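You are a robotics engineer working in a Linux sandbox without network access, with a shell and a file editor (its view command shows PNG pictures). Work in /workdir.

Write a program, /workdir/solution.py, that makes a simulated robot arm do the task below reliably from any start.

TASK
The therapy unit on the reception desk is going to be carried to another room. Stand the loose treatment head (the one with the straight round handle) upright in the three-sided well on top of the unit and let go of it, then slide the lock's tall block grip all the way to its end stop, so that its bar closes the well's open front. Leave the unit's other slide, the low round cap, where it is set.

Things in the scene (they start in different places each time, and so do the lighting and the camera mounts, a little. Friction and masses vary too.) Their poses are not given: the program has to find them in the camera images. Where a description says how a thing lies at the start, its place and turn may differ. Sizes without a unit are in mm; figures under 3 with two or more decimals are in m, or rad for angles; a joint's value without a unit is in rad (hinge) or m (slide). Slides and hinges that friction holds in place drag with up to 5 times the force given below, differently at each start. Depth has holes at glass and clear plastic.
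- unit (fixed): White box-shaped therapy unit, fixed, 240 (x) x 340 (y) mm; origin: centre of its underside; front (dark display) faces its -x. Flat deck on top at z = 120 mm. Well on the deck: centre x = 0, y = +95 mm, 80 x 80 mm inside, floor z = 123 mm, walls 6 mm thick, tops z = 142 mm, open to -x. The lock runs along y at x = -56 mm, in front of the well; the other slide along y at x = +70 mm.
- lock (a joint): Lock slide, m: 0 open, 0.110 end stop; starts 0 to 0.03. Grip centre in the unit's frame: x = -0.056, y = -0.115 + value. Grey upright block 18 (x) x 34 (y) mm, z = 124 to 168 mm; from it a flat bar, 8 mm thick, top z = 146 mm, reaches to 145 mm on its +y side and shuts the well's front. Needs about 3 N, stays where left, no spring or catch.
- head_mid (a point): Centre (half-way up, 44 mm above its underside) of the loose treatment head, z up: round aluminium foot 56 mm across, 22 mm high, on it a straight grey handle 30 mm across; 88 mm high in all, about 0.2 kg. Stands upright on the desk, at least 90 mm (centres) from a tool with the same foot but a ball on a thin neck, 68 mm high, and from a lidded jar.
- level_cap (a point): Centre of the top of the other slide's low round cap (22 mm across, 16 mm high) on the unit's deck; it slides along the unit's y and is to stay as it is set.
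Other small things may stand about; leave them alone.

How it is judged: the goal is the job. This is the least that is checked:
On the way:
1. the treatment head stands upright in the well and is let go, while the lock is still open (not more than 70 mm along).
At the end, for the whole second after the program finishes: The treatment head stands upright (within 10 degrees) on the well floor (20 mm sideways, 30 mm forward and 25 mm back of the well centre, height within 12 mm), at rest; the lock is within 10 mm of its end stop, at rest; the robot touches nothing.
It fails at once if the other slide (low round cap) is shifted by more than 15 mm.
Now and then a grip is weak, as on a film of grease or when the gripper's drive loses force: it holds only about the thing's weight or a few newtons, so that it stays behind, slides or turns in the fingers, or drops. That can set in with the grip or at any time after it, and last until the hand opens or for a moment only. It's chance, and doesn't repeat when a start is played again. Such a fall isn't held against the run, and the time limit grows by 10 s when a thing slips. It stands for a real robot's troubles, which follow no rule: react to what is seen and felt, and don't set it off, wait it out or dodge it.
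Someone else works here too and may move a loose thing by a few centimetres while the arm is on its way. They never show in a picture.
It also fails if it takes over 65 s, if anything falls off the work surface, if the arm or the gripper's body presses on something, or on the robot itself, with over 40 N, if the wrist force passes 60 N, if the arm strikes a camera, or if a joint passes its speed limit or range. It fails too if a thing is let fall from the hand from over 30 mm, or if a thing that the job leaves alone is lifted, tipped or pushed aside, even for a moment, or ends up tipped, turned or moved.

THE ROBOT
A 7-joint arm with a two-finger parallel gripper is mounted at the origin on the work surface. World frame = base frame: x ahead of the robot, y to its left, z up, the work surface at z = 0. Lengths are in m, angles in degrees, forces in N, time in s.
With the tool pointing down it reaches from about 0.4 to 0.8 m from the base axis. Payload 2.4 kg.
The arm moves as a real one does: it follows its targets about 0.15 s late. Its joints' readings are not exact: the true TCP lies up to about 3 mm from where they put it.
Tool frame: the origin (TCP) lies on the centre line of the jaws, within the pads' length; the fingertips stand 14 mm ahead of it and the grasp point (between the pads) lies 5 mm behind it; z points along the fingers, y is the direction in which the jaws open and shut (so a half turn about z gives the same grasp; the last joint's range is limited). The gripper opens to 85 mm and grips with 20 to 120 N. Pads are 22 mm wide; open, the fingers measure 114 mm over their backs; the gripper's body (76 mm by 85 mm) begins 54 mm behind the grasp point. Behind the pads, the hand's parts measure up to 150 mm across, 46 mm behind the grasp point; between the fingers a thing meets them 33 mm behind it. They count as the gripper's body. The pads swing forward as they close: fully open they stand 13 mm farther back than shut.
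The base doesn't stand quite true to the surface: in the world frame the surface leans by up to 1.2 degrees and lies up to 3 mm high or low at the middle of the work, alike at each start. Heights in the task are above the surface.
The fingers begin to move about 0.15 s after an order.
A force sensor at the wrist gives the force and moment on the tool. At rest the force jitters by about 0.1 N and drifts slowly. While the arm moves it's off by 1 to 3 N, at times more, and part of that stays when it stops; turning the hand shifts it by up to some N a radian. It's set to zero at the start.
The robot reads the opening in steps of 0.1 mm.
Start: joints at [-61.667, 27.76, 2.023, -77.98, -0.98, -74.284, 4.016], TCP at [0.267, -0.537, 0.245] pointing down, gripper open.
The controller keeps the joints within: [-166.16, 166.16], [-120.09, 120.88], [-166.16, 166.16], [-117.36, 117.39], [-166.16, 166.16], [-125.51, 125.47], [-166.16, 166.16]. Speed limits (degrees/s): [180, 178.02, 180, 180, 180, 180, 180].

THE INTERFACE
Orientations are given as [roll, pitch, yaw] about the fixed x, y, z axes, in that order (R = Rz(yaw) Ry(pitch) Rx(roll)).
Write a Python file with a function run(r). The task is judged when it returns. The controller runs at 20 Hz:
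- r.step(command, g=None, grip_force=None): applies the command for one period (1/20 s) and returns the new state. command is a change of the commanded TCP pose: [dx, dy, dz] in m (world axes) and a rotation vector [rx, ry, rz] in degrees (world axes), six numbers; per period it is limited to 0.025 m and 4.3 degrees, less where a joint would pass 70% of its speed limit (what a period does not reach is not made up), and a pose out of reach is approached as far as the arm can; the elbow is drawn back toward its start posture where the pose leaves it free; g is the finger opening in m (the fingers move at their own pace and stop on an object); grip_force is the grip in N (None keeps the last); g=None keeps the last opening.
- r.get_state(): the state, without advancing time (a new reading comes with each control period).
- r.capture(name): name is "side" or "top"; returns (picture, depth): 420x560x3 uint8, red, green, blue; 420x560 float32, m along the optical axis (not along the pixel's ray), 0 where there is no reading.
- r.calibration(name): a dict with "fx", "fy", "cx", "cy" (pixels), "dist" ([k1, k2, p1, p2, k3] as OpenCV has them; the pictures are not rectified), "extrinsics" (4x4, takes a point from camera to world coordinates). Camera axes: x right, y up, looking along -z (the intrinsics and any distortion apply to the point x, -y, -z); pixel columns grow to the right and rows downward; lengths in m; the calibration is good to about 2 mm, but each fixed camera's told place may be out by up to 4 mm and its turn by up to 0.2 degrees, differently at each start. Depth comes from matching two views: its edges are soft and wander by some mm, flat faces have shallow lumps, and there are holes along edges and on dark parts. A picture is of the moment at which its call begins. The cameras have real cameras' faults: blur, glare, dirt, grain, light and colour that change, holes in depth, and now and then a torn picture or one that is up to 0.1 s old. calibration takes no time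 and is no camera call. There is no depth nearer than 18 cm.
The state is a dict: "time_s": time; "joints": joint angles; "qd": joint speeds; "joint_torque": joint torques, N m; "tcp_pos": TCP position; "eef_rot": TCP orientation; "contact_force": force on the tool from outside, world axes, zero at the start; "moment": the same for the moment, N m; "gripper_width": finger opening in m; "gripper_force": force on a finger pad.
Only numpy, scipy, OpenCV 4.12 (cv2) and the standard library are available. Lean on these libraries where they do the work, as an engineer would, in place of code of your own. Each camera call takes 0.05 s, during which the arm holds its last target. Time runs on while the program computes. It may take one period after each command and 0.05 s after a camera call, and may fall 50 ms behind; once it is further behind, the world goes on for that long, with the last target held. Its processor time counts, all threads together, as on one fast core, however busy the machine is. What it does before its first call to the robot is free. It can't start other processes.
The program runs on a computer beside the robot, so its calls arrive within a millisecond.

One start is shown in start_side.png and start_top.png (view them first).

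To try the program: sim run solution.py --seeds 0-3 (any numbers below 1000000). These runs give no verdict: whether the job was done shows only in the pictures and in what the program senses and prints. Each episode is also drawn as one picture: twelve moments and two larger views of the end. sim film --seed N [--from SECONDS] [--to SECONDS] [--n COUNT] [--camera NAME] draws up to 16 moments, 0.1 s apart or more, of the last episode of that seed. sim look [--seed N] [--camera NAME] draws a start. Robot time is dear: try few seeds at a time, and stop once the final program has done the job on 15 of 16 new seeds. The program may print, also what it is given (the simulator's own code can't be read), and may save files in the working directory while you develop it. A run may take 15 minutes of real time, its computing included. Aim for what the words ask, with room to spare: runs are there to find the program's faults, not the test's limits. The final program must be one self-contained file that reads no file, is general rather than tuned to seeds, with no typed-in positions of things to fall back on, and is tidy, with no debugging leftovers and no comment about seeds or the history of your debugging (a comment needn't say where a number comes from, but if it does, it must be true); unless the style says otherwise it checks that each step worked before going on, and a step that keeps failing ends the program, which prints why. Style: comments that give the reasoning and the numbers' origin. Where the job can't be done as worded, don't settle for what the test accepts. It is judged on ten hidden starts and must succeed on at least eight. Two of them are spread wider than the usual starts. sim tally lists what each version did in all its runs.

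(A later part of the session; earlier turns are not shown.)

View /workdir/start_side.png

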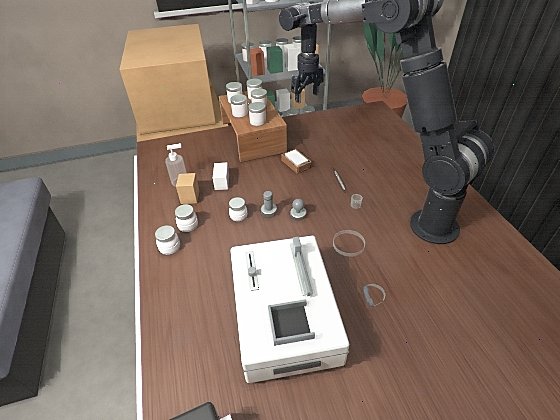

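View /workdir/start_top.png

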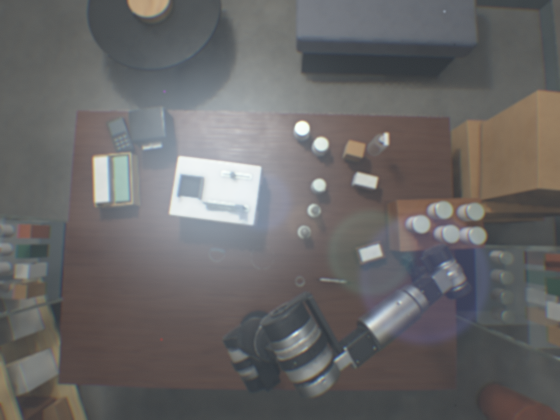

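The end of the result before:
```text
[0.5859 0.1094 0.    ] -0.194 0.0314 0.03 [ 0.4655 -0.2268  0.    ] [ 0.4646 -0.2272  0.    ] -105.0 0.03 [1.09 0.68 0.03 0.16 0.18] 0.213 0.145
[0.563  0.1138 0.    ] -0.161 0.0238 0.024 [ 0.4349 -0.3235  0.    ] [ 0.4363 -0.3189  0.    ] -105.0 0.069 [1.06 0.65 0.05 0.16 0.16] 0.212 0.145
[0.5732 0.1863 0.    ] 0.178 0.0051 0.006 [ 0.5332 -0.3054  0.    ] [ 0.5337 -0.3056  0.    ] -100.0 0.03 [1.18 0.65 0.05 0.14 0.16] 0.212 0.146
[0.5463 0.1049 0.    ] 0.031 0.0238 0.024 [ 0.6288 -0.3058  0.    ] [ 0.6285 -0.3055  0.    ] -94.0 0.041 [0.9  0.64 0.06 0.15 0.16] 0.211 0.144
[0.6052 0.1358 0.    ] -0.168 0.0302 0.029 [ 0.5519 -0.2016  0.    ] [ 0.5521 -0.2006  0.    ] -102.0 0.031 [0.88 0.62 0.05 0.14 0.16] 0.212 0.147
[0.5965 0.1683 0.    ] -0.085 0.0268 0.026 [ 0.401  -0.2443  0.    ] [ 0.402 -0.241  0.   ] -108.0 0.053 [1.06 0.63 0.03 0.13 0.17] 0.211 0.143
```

```bash
cd /workdir; sim run dev.py --seeds 0-1; ls pics
```

```text
seed 0: ran (26.58 s, 0.63 s of it while the program computed)
  peaks (forces smoothed over 0.04 s; joint_speed as a share of its limit): {'wrist_N': 24.85, 'joint_speed': 0.36}
  printed:
       [1.1] survey unit [586.1, 109.4] -11 30.9 head ([465.7, -227.5, 0.0], array([0., 0., 1.]), np.float64(0.95))
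       [4.1] follow [465.7, -227.5, 0.0] -> ([-0.7, -1.9, 0.0], np.float64(1.0))
       [7.8] grip [-0.4, -0.1, 64.3] -> [1.2, -2.3, 63.0] [ 0.  0. -1.] w 28.7 f 59
       [9.2] grip [1.2, -2.3, 63.0] -> [-0.2, -2.8, 63.3] [ 0.  0. -1.] w 28.7 f 59
       [12.1] grip [-0.2, -2.8, 63.3] -> [0.5, -0.9, 62.5] [ 0.  0. -1.] w 28.7 f 59
       [14.4] guard {'speed': 0.012, 'limit': 4.0} hit left [-0.1, 0.3, -6.4] F [2.5 0.4 3.4]
       [16.2] follow [604.4, 202.6, 123.0] -> ([0.5, 2.4, 0.0], np.float64(0.99))
     16.0 s  the head stands in the well
       [23.2] guard {'speed': 0.012, 'limit': 15.0} hit left [2.7, 13.2, 0.3] F [-0.3 -6.5  2.3]
     24.9 s  the lock is seen at 110 of 110 mm
       [25.2] follow [604.4, 202.6, 123.0] -> ([0.4, 2.6, 0.0], np.float64(1.0))
     24.9 s  done
    data/r722773.pkl jmax [ 62.  35.   8. 103.   5.  78. 128.]
seed 1: ran (27.51 s, 0.66 s of it while the program computed)
  peaks (forces smoothed over 0.04 s; joint_speed as a share of its limit): {'wrist_N': 27.2, 'joint_speed': 0.34}
  printed:
       [1.2] survey unit [573.3, 186.2] 10 5.9 head ([533.2, -305.6, 0.0], array([0., 0., 1.]), np.float64(0.94))
       [4.2] follow [533.2, -305.6, 0.0] -> ([-0.3, 0.5, 0.0], np.float64(0.97))
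       [7.8] grip [-0.6, 0.6, 64.7] -> [3.4, 2.0, 64.1] [ 0. -0. -1.] w 28.7 f 59
       [9.2] grip [3.4, 2.0, 64.1] -> [3.3, -1.3, 63.4] [ 0. -0. -1.] w 28.7 f 59
       [12.7] grip [3.3, -1.3, 63.4] -> [3.8, 3.5, 63.3] [ 0. -0. -1.] w 28.7 f 59
       [15.0] guard {'speed': 0.012, 'limit': 4.0} hit left [-0.1, 0.4, -6.2] F [-1.3  1.3  3.6]
       [16.8] follow [556.6, 279.7, 123.0] -> ([-0.0, -0.3, 0.0], np.float64(0.96))
     16.6 s  the head stands in the well
       [24.2] guard {'speed': 0.012, 'limit': 15.0} hit left [-2.3, 15.6, 0.6] F [ 1.8 -2.4  0.1]
     25.9 s  the lock is seen at 111 of 110 mm
       [26.2] follow [556.6, 279.7, 123.0] -> ([-0.4, -0.8, 0.0], np.float64(0.96))
     25.9 s  done
    data/r722020.pkl jmax [ 62.  40.   8.  94.   4.  78. 143.]
seed 0 drawn, picture: /workdir/pics/film_8_0.png
seed 1 drawn, picture: /workdir/pics/film_8_1.png
2 run
a.png
b.png
c.png
film_8_0.png
film_8_1.png
```

View /workdir/pics/film_8_0.png

```bash
cd /workdir; cat > lg.py <<'E'
import pickle,sys,numpy as np
np.set_printoptions(suppress=True,linewidth=200)
d=pickle.load(open(sys.argv[1],'rb'));a,b,k=float(sys.argv[2]),float(sys.argv[3]),int(sys.argv[4])
for s in [s for s in d['log'] if a<=s['time_s']<=b][::k]: print('%.2f'%s['time_s'],(s['tcp_pos']*1000).round(1),s['contact_force'].round(1),round(s['gripper_width']*1000,1),round(s['gripper_force']),s['joints'].round())
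E
python3 lg.py data/r722773.pkl 1 20 6;python3 lg.py data/r722773.pkl 20 24 2; python3 lg.py data/r722020.pkl 23 25 1
```

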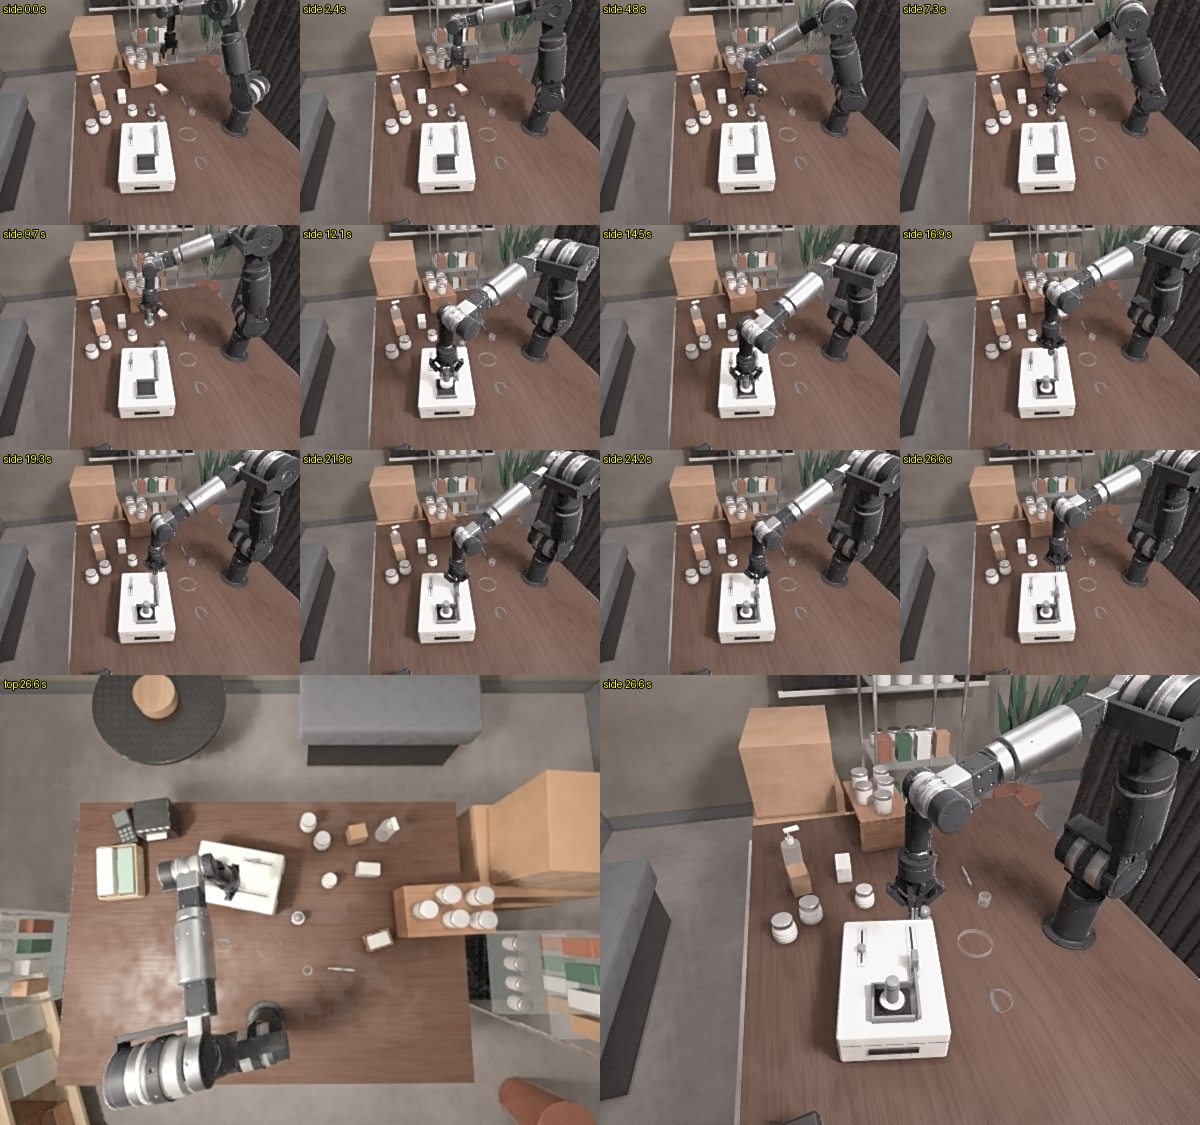

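```text
1.12 [ 266.7 -537.1  244.9] [-0.   0.1 -0. ] 85.4 0 [-62.  28.   2. -78.  -1. -74.   4.]
1.42 [ 270.7 -531.2  245.6] [-0.8 -0.6 -0.7] 80.1 0 [-61.  27.   2. -79.  -1. -74.   6.]
1.72 [ 308.4 -473.5  249.4] [ 0.8  0.9 -0.3] 80.1 0 [-54.  23.   1. -84.  -0. -73.  19.]
2.02 [ 356.9 -399.1  254.3] [ 1.  -0.5  0. ] 80.1 0 [-44.  20.  -0. -89.  -0. -72.  38.]
2.32 [ 404.6 -325.4  258.8] [1.1 0.2 1.1] 80.1 0 [-35.  18.   0. -91.  -0. -72.  58.]
2.62 [ 450.2 -253.2  262.2] [ 2.2 -0.6 -0.4] 80.1 0 [-26.  17.   1. -91.  -1. -72.  77.]
2.92 [ 467.  -227.1  264.3] [ 2.6 -1.2  0.1] 80.1 0 [-23.  17.   1. -90.  -1. -73.  84.]
3.22 [ 468.4 -228.5  230.1] [ 1.9 -2.   1.1] 80.1 0 [-23.  19.   1. -93.  -1. -68.  84.]
3.52 [ 466.6 -228.2  148.6] [ 2.6 -0.9 -1.3] 80.1 0 [-22.  24.   0. -99.  -1. -58.  84.]
3.82 [ 466.6 -228.   119.2] [ 2.4 -1.3 -0.2] 80.1 0 [ -22.   26.   -0. -101.   -0.  -54.   84.]
4.27 [ 466.9 -227.6  118.3] [ 2.2 -1.3  0. ] 80.1 0 [ -22.   26.   -1. -101.   -0.  -53.   84.]
4.57 [ 466.1 -228.9  114.2] [ 2.3 -1.3 -0.2] 80.1 0 [ -22.   27.   -1. -101.    0.  -53.   83.]
4.87 [ 465.7 -229.4  113. ] [ 2.  -1.3  0. ] 80.1 0 [ -21.   27.   -1. -101.    0.  -53.   83.]
5.17 [ 466.4 -229.7  106.8] [ 1.7 -2.1 -0.2] 80.1 0 [ -21.   27.   -1. -101.    0.  -52.   83.]
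5.47 [ 465.7 -229.5   89.2] [ 1.9 -1.3  0.1] 80.1 0 [ -21.   29.   -1. -102.    0.  -50.   83.]
5.77 [ 465.6 -229.6   72. ] [ 2.3 -1.4  0. ] 80.1 0 [ -21.   30.   -1. -102.    1.  -48.   83.]
6.07 [ 465.2 -229.5   58.5] [ 2.1 -1.  -0.2] 80.1 0 [ -21.   32.   -2. -103.    1.  -46.   83.]
6.37 [ 465.4 -229.6   58.3] [ 2.1 -1.1 -0.2] 80.1 0 [ -21.   32.   -2. -103.    1.  -46.   83.]
6.67 [ 465.1 -229.4   57.9] [ 2.2 -1.2 -0.2] 37.4 0 [ -21.   32.   -2. -103.    1.  -46.   82.]
6.97 [ 465.2 -229.6   58.1] [ 1.  -0.8  2.4] 28.7 60 [ -21.   32.   -2. -103.    1.  -46.   82.]
7.27 [ 465.3 -229.3   73. ] [ 1.8 -0.8 -2.3] 28.7 59 [ -21.   31.   -2. -102.    1.  -48.   82.]
7.57 [ 465.8 -229.6   83.2] [ 2.3 -1.2 -2.5] 28.7 59 [ -21.   30.   -2. -102.    1.  -49.   82.]
8.02 [ 464.8 -229.1   87.3] [ 2.  -1.6 -3.8] 28.7 59 [ -20.   29.   -2. -101.    1.  -50.   82.]
8.32 [ 466.5 -228.9  145.6] [ 2.  -1.7 -2.2] 28.7 59 [-20.  25.  -3. -98.   1. -57.  82.]
8.62 [ 467.5 -229.3  213.5] [ 2.2 -2.3 -1.7] 28.7 59 [-20.  20.  -3. -94.   1. -66.  83.]
8.92 [ 466.5 -228.7  227.3] [ 2.  -1.2 -2.3] 28.7 59 [-20.  20.  -2. -93.   1. -68.  83.]
9.37 [ 467.  -228.6  227.8] [ 1.9 -1.9 -2.4] 28.7 59 [-20.  20.  -2. -93.   0. -68.  83.]
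9.67 [ 489.5 -187.   228.8] [ 2.1 -2.4 -1.4] 28.7 59 [-16.  20.  -1. -92.  -0. -68.  88.]
9.97 [ 530.7 -108.7  228.8] [ 0.8 -0.6 -3.2] 28.7 59 [ -9.  21.   2. -90.  -1. -69.  97.]
10.27 [555.8 -59.8 227.9] [ 2.  -0.8 -2.6] 28.7 59 [ -5.  23.   3. -87.  -2. -70. 102.]
10.57 [560.  -41.4 227.8] [ 1.9 -3.  -2.2] 28.7 59 [ -3.  24.   3. -87.  -2. -70. 104.]
10.87 [572.4  26.3 227.5] [ 1.2 -2.  -2.4] 28.7 59 [  3.  25.   5. -85.  -2. -71. 111.]
11.17 [585.1  97.5 227.2] [ 1.  -0.8 -2.8] 28.7 59 [  9.  27.   6. -81.  -3. -72. 119.]
11.47 [597.7 168.3 226.9] [ 1.9 -1.2 -3.4] 28.7 59 [ 14.  30.   8. -76.  -4. -74. 125.]
11.77 [603. 203. 226.] [ 2.  -1.3 -2.4] 28.7 59 [ 17.  32.   8. -73.  -5. -75. 128.]
12.22 [603.6 203.  226.4] [ 2.2 -1.1 -2.3] 28.7 59 [ 17.  33.   8. -73.  -4. -75. 128.]
12.52 [604.9 203.4 210.3] [ 2.1 -0.7 -3.2] 28.7 59 [ 17.  34.   7. -74.  -4. -74. 128.]
12.82 [605.3 203.6 208.3] [ 2.  -1.1 -2.2] 28.7 59 [ 17.  34.   7. -74.  -4. -73. 128.]
13.12 [605.3 203.6 196.5] [ 1.7 -0.9 -2.1] 28.7 59 [ 18.  34.   6. -75.  -4. -72. 128.]
13.42 [604.9 203.5 183.8] [ 1.7 -0.9 -2.5] 28.7 59 [ 18.  35.   6. -76.  -4. -70. 127.]
13.72 [605.2 203.6 183.2] [ 1.6 -1.  -2.2] 28.7 59 [ 18.  35.   6. -76.  -3. -70. 127.]
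14.02 [605.2 203.6 179.8] [ 1.7 -1.  -2.1] 28.7 59 [ 18.  35.   5. -76.  -3. -70. 127.]
14.32 [605.2 203.6 178.4] [ 1.1 -0.2  4.2] 28.7 60 [ 19.  35.   5. -76.  -3. -70. 127.]
14.62 [605.2 203.3 178.2] [ 2.  -1.2  0.4] 34.6 0 [ 19.  35.   5. -76.  -3. -70. 127.]
14.92 [605.3 203.1 178.5] [ 2.1 -1.2 -0.2] 77.8 0 [ 19.  35.   5. -76.  -3. -70. 127.]
15.22 [605.3 203.2 178.8] [ 2.  -1.2 -0.3] 80.1 0 [ 19.  35.   5. -76.  -3. -70. 127.]
15.52 [605.3 202.5 205.4] [ 1.5 -1.6 -0.3] 80.1 0 [ 19.  34.   5. -73.  -3. -73. 127.]
15.82 [606.3 204.1 246.9] [ 2.  -1.1  0.4] 80.1 0 [ 19.  33.   5. -70.  -3. -78. 127.]
16.27 [605.8 203.5 248.4] [ 1.9 -1.1 -0.1] 80.1 0 [ 19.  33.   5. -70.  -3. -78. 127.]
16.57 [599.8 192.2 249.4] [ 2.2 -0.  -0.2] 45.3 0 [ 18.  31.   5. -72.  -2. -78. 125.]
16.87 [568.6 123.7 255.1] [ 2.6 -1.5  0.1] 0.6 0 [ 14.  25.   2. -80.  -1. -75. 119.]
17.17 [532.3  46.  260.7] [ 1.8 -0.9  0.6] 0.0 0 [ 10.  20.  -1. -88.   0. -73. 110.]
17.47 [510.1  -1.5 264. ] [ 1.7 -2.  -0.3] 0.0 0 [  6.  17.  -3. -91.   1. -72. 104.]
17.77 [509.7  -3.6 250.3] [ 1.6 -1.   0.4] 0.0 0 [  6.  17.  -3. -92.   1. -70. 104.]
18.07 [507.2  -4.6 198.9] [ 1.8 -0.4 -0.8] 0.0 0 [  6.  20.  -3. -97.   1. -64. 104.]
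18.37 [508.5  -4.4 193.9] [ 1.9 -1.3 -0.1] 0.0 0 [  6.  20.  -3. -97.   1. -63. 104.]
18.67 [508.3  -4.3 186.9] [ 1.8 -1.1 -0.3] 0.0 0 [  6.  21.  -3. -98.   1. -62. 104.]
18.97 [507.9  -4.3 169.1] [ 2.  -1.  -0.3] 0.0 0 [  6.  22.  -3. -99.   1. -60. 104.]
19.27 [507.6  -4.3 158.4] [ 1.8 -0.8 -0.2] 0.0 0 [  6.  23.  -3. -99.   1. -58. 104.]
19.57 [508.   -3.4 158.3] [ 2.1 -1.5  0. ] 0.0 0 [  6.  23.  -3. -99.   1. -58. 104.]
19.87 [510.2  10.1 157.7] [ -0.1 -10.9  -0.3] 0.0 5 [  8.  23.  -3. -99.   1. -59. 106.]
20.02 [511.7  17.8 157.6] [ -0.1 -10.   -0.9] 0.0 5 [  8.  23.  -3. -99.   1. -59. 107.]
20.12 [512.9  23.5 157.6] [  0.1 -10.3  -0.4] 0.0 5 [  9.  23.  -3. -99.   1. -59. 107.]
20.22 [514.   29.2 157.6] [ -0.4 -10.4  -0.2] 0.0 5 [  9.  24.  -3. -98.   1. -59. 108.]
20.32 [515.1  34.8 157.5] [  0.3 -10.2  -0.3] 0.0 5 [ 10.  24.  -2. -98.   1. -59. 109.]
20.42 [516.3  40.5 157.5] [  0.2 -10.1  -0.4] 0.0 5 [ 10.  24.  -2. -98.   1. -59. 109.]
20.52 [517.4  46.2 157.5] [ -0.3 -10.3  -0.1] 0.0 5 [ 11.  24.  -2. -98.   1. -59. 110.]
20.62 [518.5  51.8 157.4] [  0.3 -10.1  -0.4] 0.0 5 [ 11.  24.  -2. -97.   1. -59. 111.]
20.72 [519.7  57.5 157.4] [ -0.1 -10.3  -0.5] 0.0 5 [ 12.  24.  -2. -97.   1. -59. 111.]
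20.82 [520.8  63.2 157.4] [ -0.5 -10.3  -0.2] 0.0 5 [ 12.  24.  -2. -97.   0. -59. 112.]
20.92 [521.9  68.8 157.3] [ -0.5 -10.2  -0.5] 0.0 5 [ 13.  25.  -2. -97.   0. -59. 112.]
21.02 [522.7  72.9 157.3] [-0.2 -9.5  0.6] 0.0 5 [ 13.  25.  -2. -96.   0. -60. 113.]
21.12 [523.   74.2 157.3] [ 0.2 -9.8  0.3] 0.0 5 [ 13.  25.  -2. -96.   0. -60. 113.]
21.22 [523.1  74.6 157.3] [  0.4 -10.1   0.3] 0.0 5 [ 13.  25.  -2. -96.   0. -60. 113.]
21.32 [523.1  74.9 157.3] [ 0.1 -9.8 -0.1] 0.0 5 [ 13.  25.  -2. -96.   0. -60. 113.]
21.42 [523.3  75.6 157.3] [ 0.2 -9.8  0.3] 0.0 5 [ 13.  25.  -2. -96.   0. -60. 113.]
21.52 [523.5  76.6 157.3] [ 0.1 -9.9  0.1] 0.0 5 [ 13.  25.  -2. -96.   0. -60. 113.]
21.62 [523.7  77.7 157.3] [ 0.2 -9.8 -0.1] 0.0 5 [ 13.  25.  -2. -96.   0. -60. 113.]
21.72 [523.9  78.8 157.3] [ 0.2 -9.9 -0. ] 0.0 5 [ 14.  25.  -2. -96.   0. -60. 113.]
21.82 [524.1  79.9 157.3] [ 0.5 -9.7  0.1] 0.0 5 [ 14.  25.  -2. -96.   0. -60. 113.]
21.92 [524.3  81.  157.3] [ 0.1 -9.8  0.5] 0.0 5 [ 14.  25.  -2. -96.   0. -60. 114.]
22.02 [524.6  82.1 157.3] [ 0.  -9.8  0.1] 0.0 5 [ 14.  25.  -2. -96.   0. -60. 114.]
22.12 [524.8  83.2 157.3] [  0.  -10.    0.2] 0.0 5 [ 14.  25.  -2. -96.   0. -60. 114.]
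22.22 [525.   84.3 157.2] [-0.1 -9.9  0.1] 0.0 5 [ 14.  25.  -2. -96.   0. -60. 114.]
22.32 [525.2  85.4 157.2] [-0.1 -9.6  0.2] 0.0 5 [ 14.  25.  -2. -96.   0. -60. 114.]
22.42 [525.4  86.5 157.2] [-0.3 -9.7  0.1] 0.0 5 [ 14.  25.  -2. -96.   0. -60. 114.]
22.52 [525.5  87.  157.2] [ -0.5 -13.1   0.6] 0.0 6 [ 14.  25.  -2. -95.   0. -60. 114.]
22.62 [525.5  87.  157.3] [ -1.3 -16.6   1.6] 0.0 8 [ 14.  25.  -2. -95.   0. -60. 114.]
22.72 [525.5  87.1 157.3] [ -1.8 -19.7   2.3] 0.0 10 [ 15.  25.  -2. -95.   0. -60. 115.]
22.82 [525.5  87.1 157.3] [ -2.4 -22.4   2.8] 0.0 11 [ 15.  26.  -2. -95.   0. -60. 115.]
22.92 [525.5  87.1 157.3] [ -3.3 -24.7   3.7] 0.0 12 [ 15.  26.  -2. -95.   0. -60. 115.]
23.02 [525.5  87.  157.3] [ -3.3 -16.    3.6] 0.0 8 [ 15.  26.  -2. -95.   0. -60. 115.]
23.12 [525.6  86.9 157.2] [-1.2 -7.7  3.3] 0.0 3 [ 14.  25.  -2. -95.   0. -60. 114.]
23.22 [525.6  86.9 157.2] [ 0.1 -6.4  2.2] 0.0 3 [ 14.  25.  -2. -95.   0. -60. 114.]
23.32 [525.6  86.9 157.2] [ 0.7 -4.6  2.6] 0.0 2 [ 14.  25.  -2. -96.   1. -60. 114.]
23.42 [525.4  86.1 157. ] [ 2.1 -0.4 -0. ] 0.0 0 [ 14.  25.  -2. -96.   1. -60. 113.]
23.52 [524.2  81.5 157.1] [ 1.8 -0.5 -0.2] 0.0 0 [ 14.  25.  -2. -96.   1. -60. 113.]
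23.62 [523.6  77.2 157.4] [ 2.  -1.5 -0.3] 0.0 0 [ 14.  25.  -2. -96.   1. -59. 113.]
23.72 [523.5  75.8 157.7] [ 1.7 -1.2  0.2] 0.0 0 [ 14.  25.  -2. -96.   1. -59. 112.]
23.82 [523.5  75.5 157.7] [ 1.9 -1.2 -0.1] 0.0 0 [ 14.  25.  -2. -96.   1. -59. 112.]
23.92 [523.4  75.4 157.7] [ 1.9 -1.3 -0.2] 0.0 0 [ 14.  25.  -2. -96.   1. -59. 112.]
23.01 [526.2 136.6 159.1] [ 4.3 -9.3 -5.4] -0.0 5 [ 18.  26.  -0. -94.  -0. -60.  99.]
23.06 [526.1 137.2 159.1] [ 4.1 -9.1 -5.7] -0.0 5 [ 19.  26.  -0. -94.  -0. -60.  99.]
23.11 [526.  137.7 159.1] [ 4.1 -9.1 -5.8] -0.0 5 [ 19.  26.  -0. -94.  -0. -60.  99.]
23.16 [525.9 138.3 159. ] [ 4.3 -9.5 -5.6] -0.0 5 [ 19.  26.  -0. -94.  -0. -60.  99.]
23.21 [525.8 138.9 159. ] [ 4.5 -9.2 -5.7] -0.0 5 [ 19.  26.  -0. -94.  -0. -60.  99.]
23.26 [525.7 139.5 159. ] [ 4.4 -9.3 -5.7] -0.0 5 [ 19.  26.  -0. -94.  -0. -60.  99.]
23.31 [525.6 140.1 159. ] [ 4.3 -9.5 -5.5] -0.0 5 [ 19.  26.  -0. -94.  -0. -60.  99.]
23.36 [525.5 140.6 159. ] [ 4.1 -9.4 -5.5] -0.0 5 [ 19.  26.  -0. -94.  -0. -60.  99.]
23.41 [525.5 140.8 159.1] [  5.4 -13.   -5.7] -0.0 7 [ 19.  26.  -0. -94.  -0. -60.  99.]
23.46 [525.5 140.8 159.1] [  5.4 -13.3  -6. ] -0.0 7 [ 19.  26.  -0. -94.  -0. -60.  99.]
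23.51 [525.5 140.8 159.1] [  6.  -14.9  -6. ] -0.0 8 [ 19.  26.  -0. -94.  -0. -60.  99.]
23.56 [525.4 140.9 159.1] [  6.2 -16.1  -6.1] -0.0 8 [ 19.  26.  -0. -94.  -0. -60.  99.]
23.61 [525.4 140.9 159.1] [  6.5 -17.   -6.3] -0.0 9 [ 19.  26.  -0. -94.  -0. -61.  99.]
23.66 [525.4 140.9 159.1] [  6.7 -18.4  -6.3] -0.0 9 [ 19.  26.  -0. -94.  -0. -61.  99.]
23.71 [525.4 140.9 159.1] [  7.2 -19.3  -6.4] -0.0 10 [ 19.  26.  -0. -94.  -0. -61.  99.]
23.76 [525.4 140.9 159.1] [  7.3 -20.4  -6.4] -0.0 11 [ 19.  26.  -1. -94.  -0. -61.  99.]
23.81 [525.4 140.9 159.1] [  7.6 -21.6  -6.5] -0.0 11 [ 19.  26.  -1. -94.  -0. -61. 100.]
23.86 [525.4 141.  159.1] [  7.7 -22.6  -6.6] -0.0 12 [ 19.  26.  -1. -94.  -0. -61. 100.]
23.91 [525.4 141.  159.1] [  8.1 -23.7  -6.8] -0.0 12 [ 19.  26.  -1. -94.  -1. -61. 100.]
23.96 [525.4 141.  159.2] [  8.5 -24.8  -7. ] -0.0 13 [ 20.  26.  -1. -94.  -1. -61. 100.]
24.01 [525.4 141.  159.2] [  8.4 -25.1  -6.7] -0.0 13 [ 20.  26.  -1. -94.  -1. -61. 100.]
24.06 [525.4 140.8 159.1] [  6.5 -14.6  -6.8] -0.0 8 [ 20.  26.  -1. -94.  -0. -61.  99.]
24.11 [525.5 140.7 159. ] [ 4.  -7.4 -1.3] -0.0 4 [ 19.  26.  -1. -94.  -0. -61.  99.]
24.16 [525.5 140.7 158.9] [ 2.3 -3.2  1.4] -0.0 2 [ 19.  26.  -1. -94.  -0. -61.  99.]
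24.21 [525.4 140.7 158.9] [ 1.8 -2.4  0.1] -0.0 1 [ 19.  26.  -1. -94.   0. -61.  99.]
24.26 [525.4 140.7 158.9] [ 2.5 -2.7 -0.6] -0.0 2 [ 19.  26.  -1. -94.   0. -61.  99.]
24.31 [525.4 140.7 158.9] [ 2.5 -2.7 -0.8] -0.0 1 [ 19.  26.  -1. -94.   0. -61.  98.]
24.36 [525.3 140.6 158.9] [ 0.2 -0.9 -0.1] 0.0 0 [ 19.  26.  -1. -94.   0. -61.  98.]
24.41 [525.4 140.2 159. ] [-0.6  0.3 -0.2] 0.0 0 [ 19.  26.  -1. -94.   0. -61.  98.]
24.46 [525.8 138.7 159.1] [-0.5 -0.1  0.2] 0.0 0 [ 19.  26.  -1. -94.   0. -61.  98.]
24.51 [526.4 136.6 159.3] [ 0.   0.  -0.2] 0.0 0 [ 19.  26.  -1. -94.   0. -61.  98.]
24.56 [527.  134.1 159.5] [-0.7 -0.2 -0. ] 0.0 0 [ 18.  26.  -1. -94.   0. -61.  97.]
24.61 [527.3 131.9 159.6] [-0.2 -0.3  0. ] 0.0 0 [ 18.  26.  -1. -94.   0. -61.  97.]
24.66 [527.5 130.5 159.6] [-0.4 -0.2 -0.2] 0.0 0 [ 18.  26.  -1. -94.   0. -61.  97.]
24.71 [527.5 129.8 159.5] [-0.5  0.  -0. ] 0.0 0 [ 18.  26.  -1. -94.   0. -61.  97.]
24.76 [527.6 129.5 159.5] [-0.4  0.  -0. ] 0.0 0 [ 18.  26.  -1. -94.   0. -61.  97.]
24.81 [527.6 129.4 159.5] [-0.3  0.   0.1] 0.0 0 [ 18.  26.  -1. -94.   0. -61.  97.]
24.86 [527.6 129.3 159.5] [-0.4 -0.1  0.3] 0.0 0 [ 18.  26.  -1. -94.   0. -61.  97.]
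24.91 [527.6 129.2 159.5] [-0.4 -0.1  0.1] 0.0 0 [ 18.  26.  -1. -94.   0. -61.  97.]
24.96 [527.5 129.  159.6] [-0.   0.1 -0.1] 0.0 0 [ 18.  26.  -1. -94.   0. -61.  97.]
```

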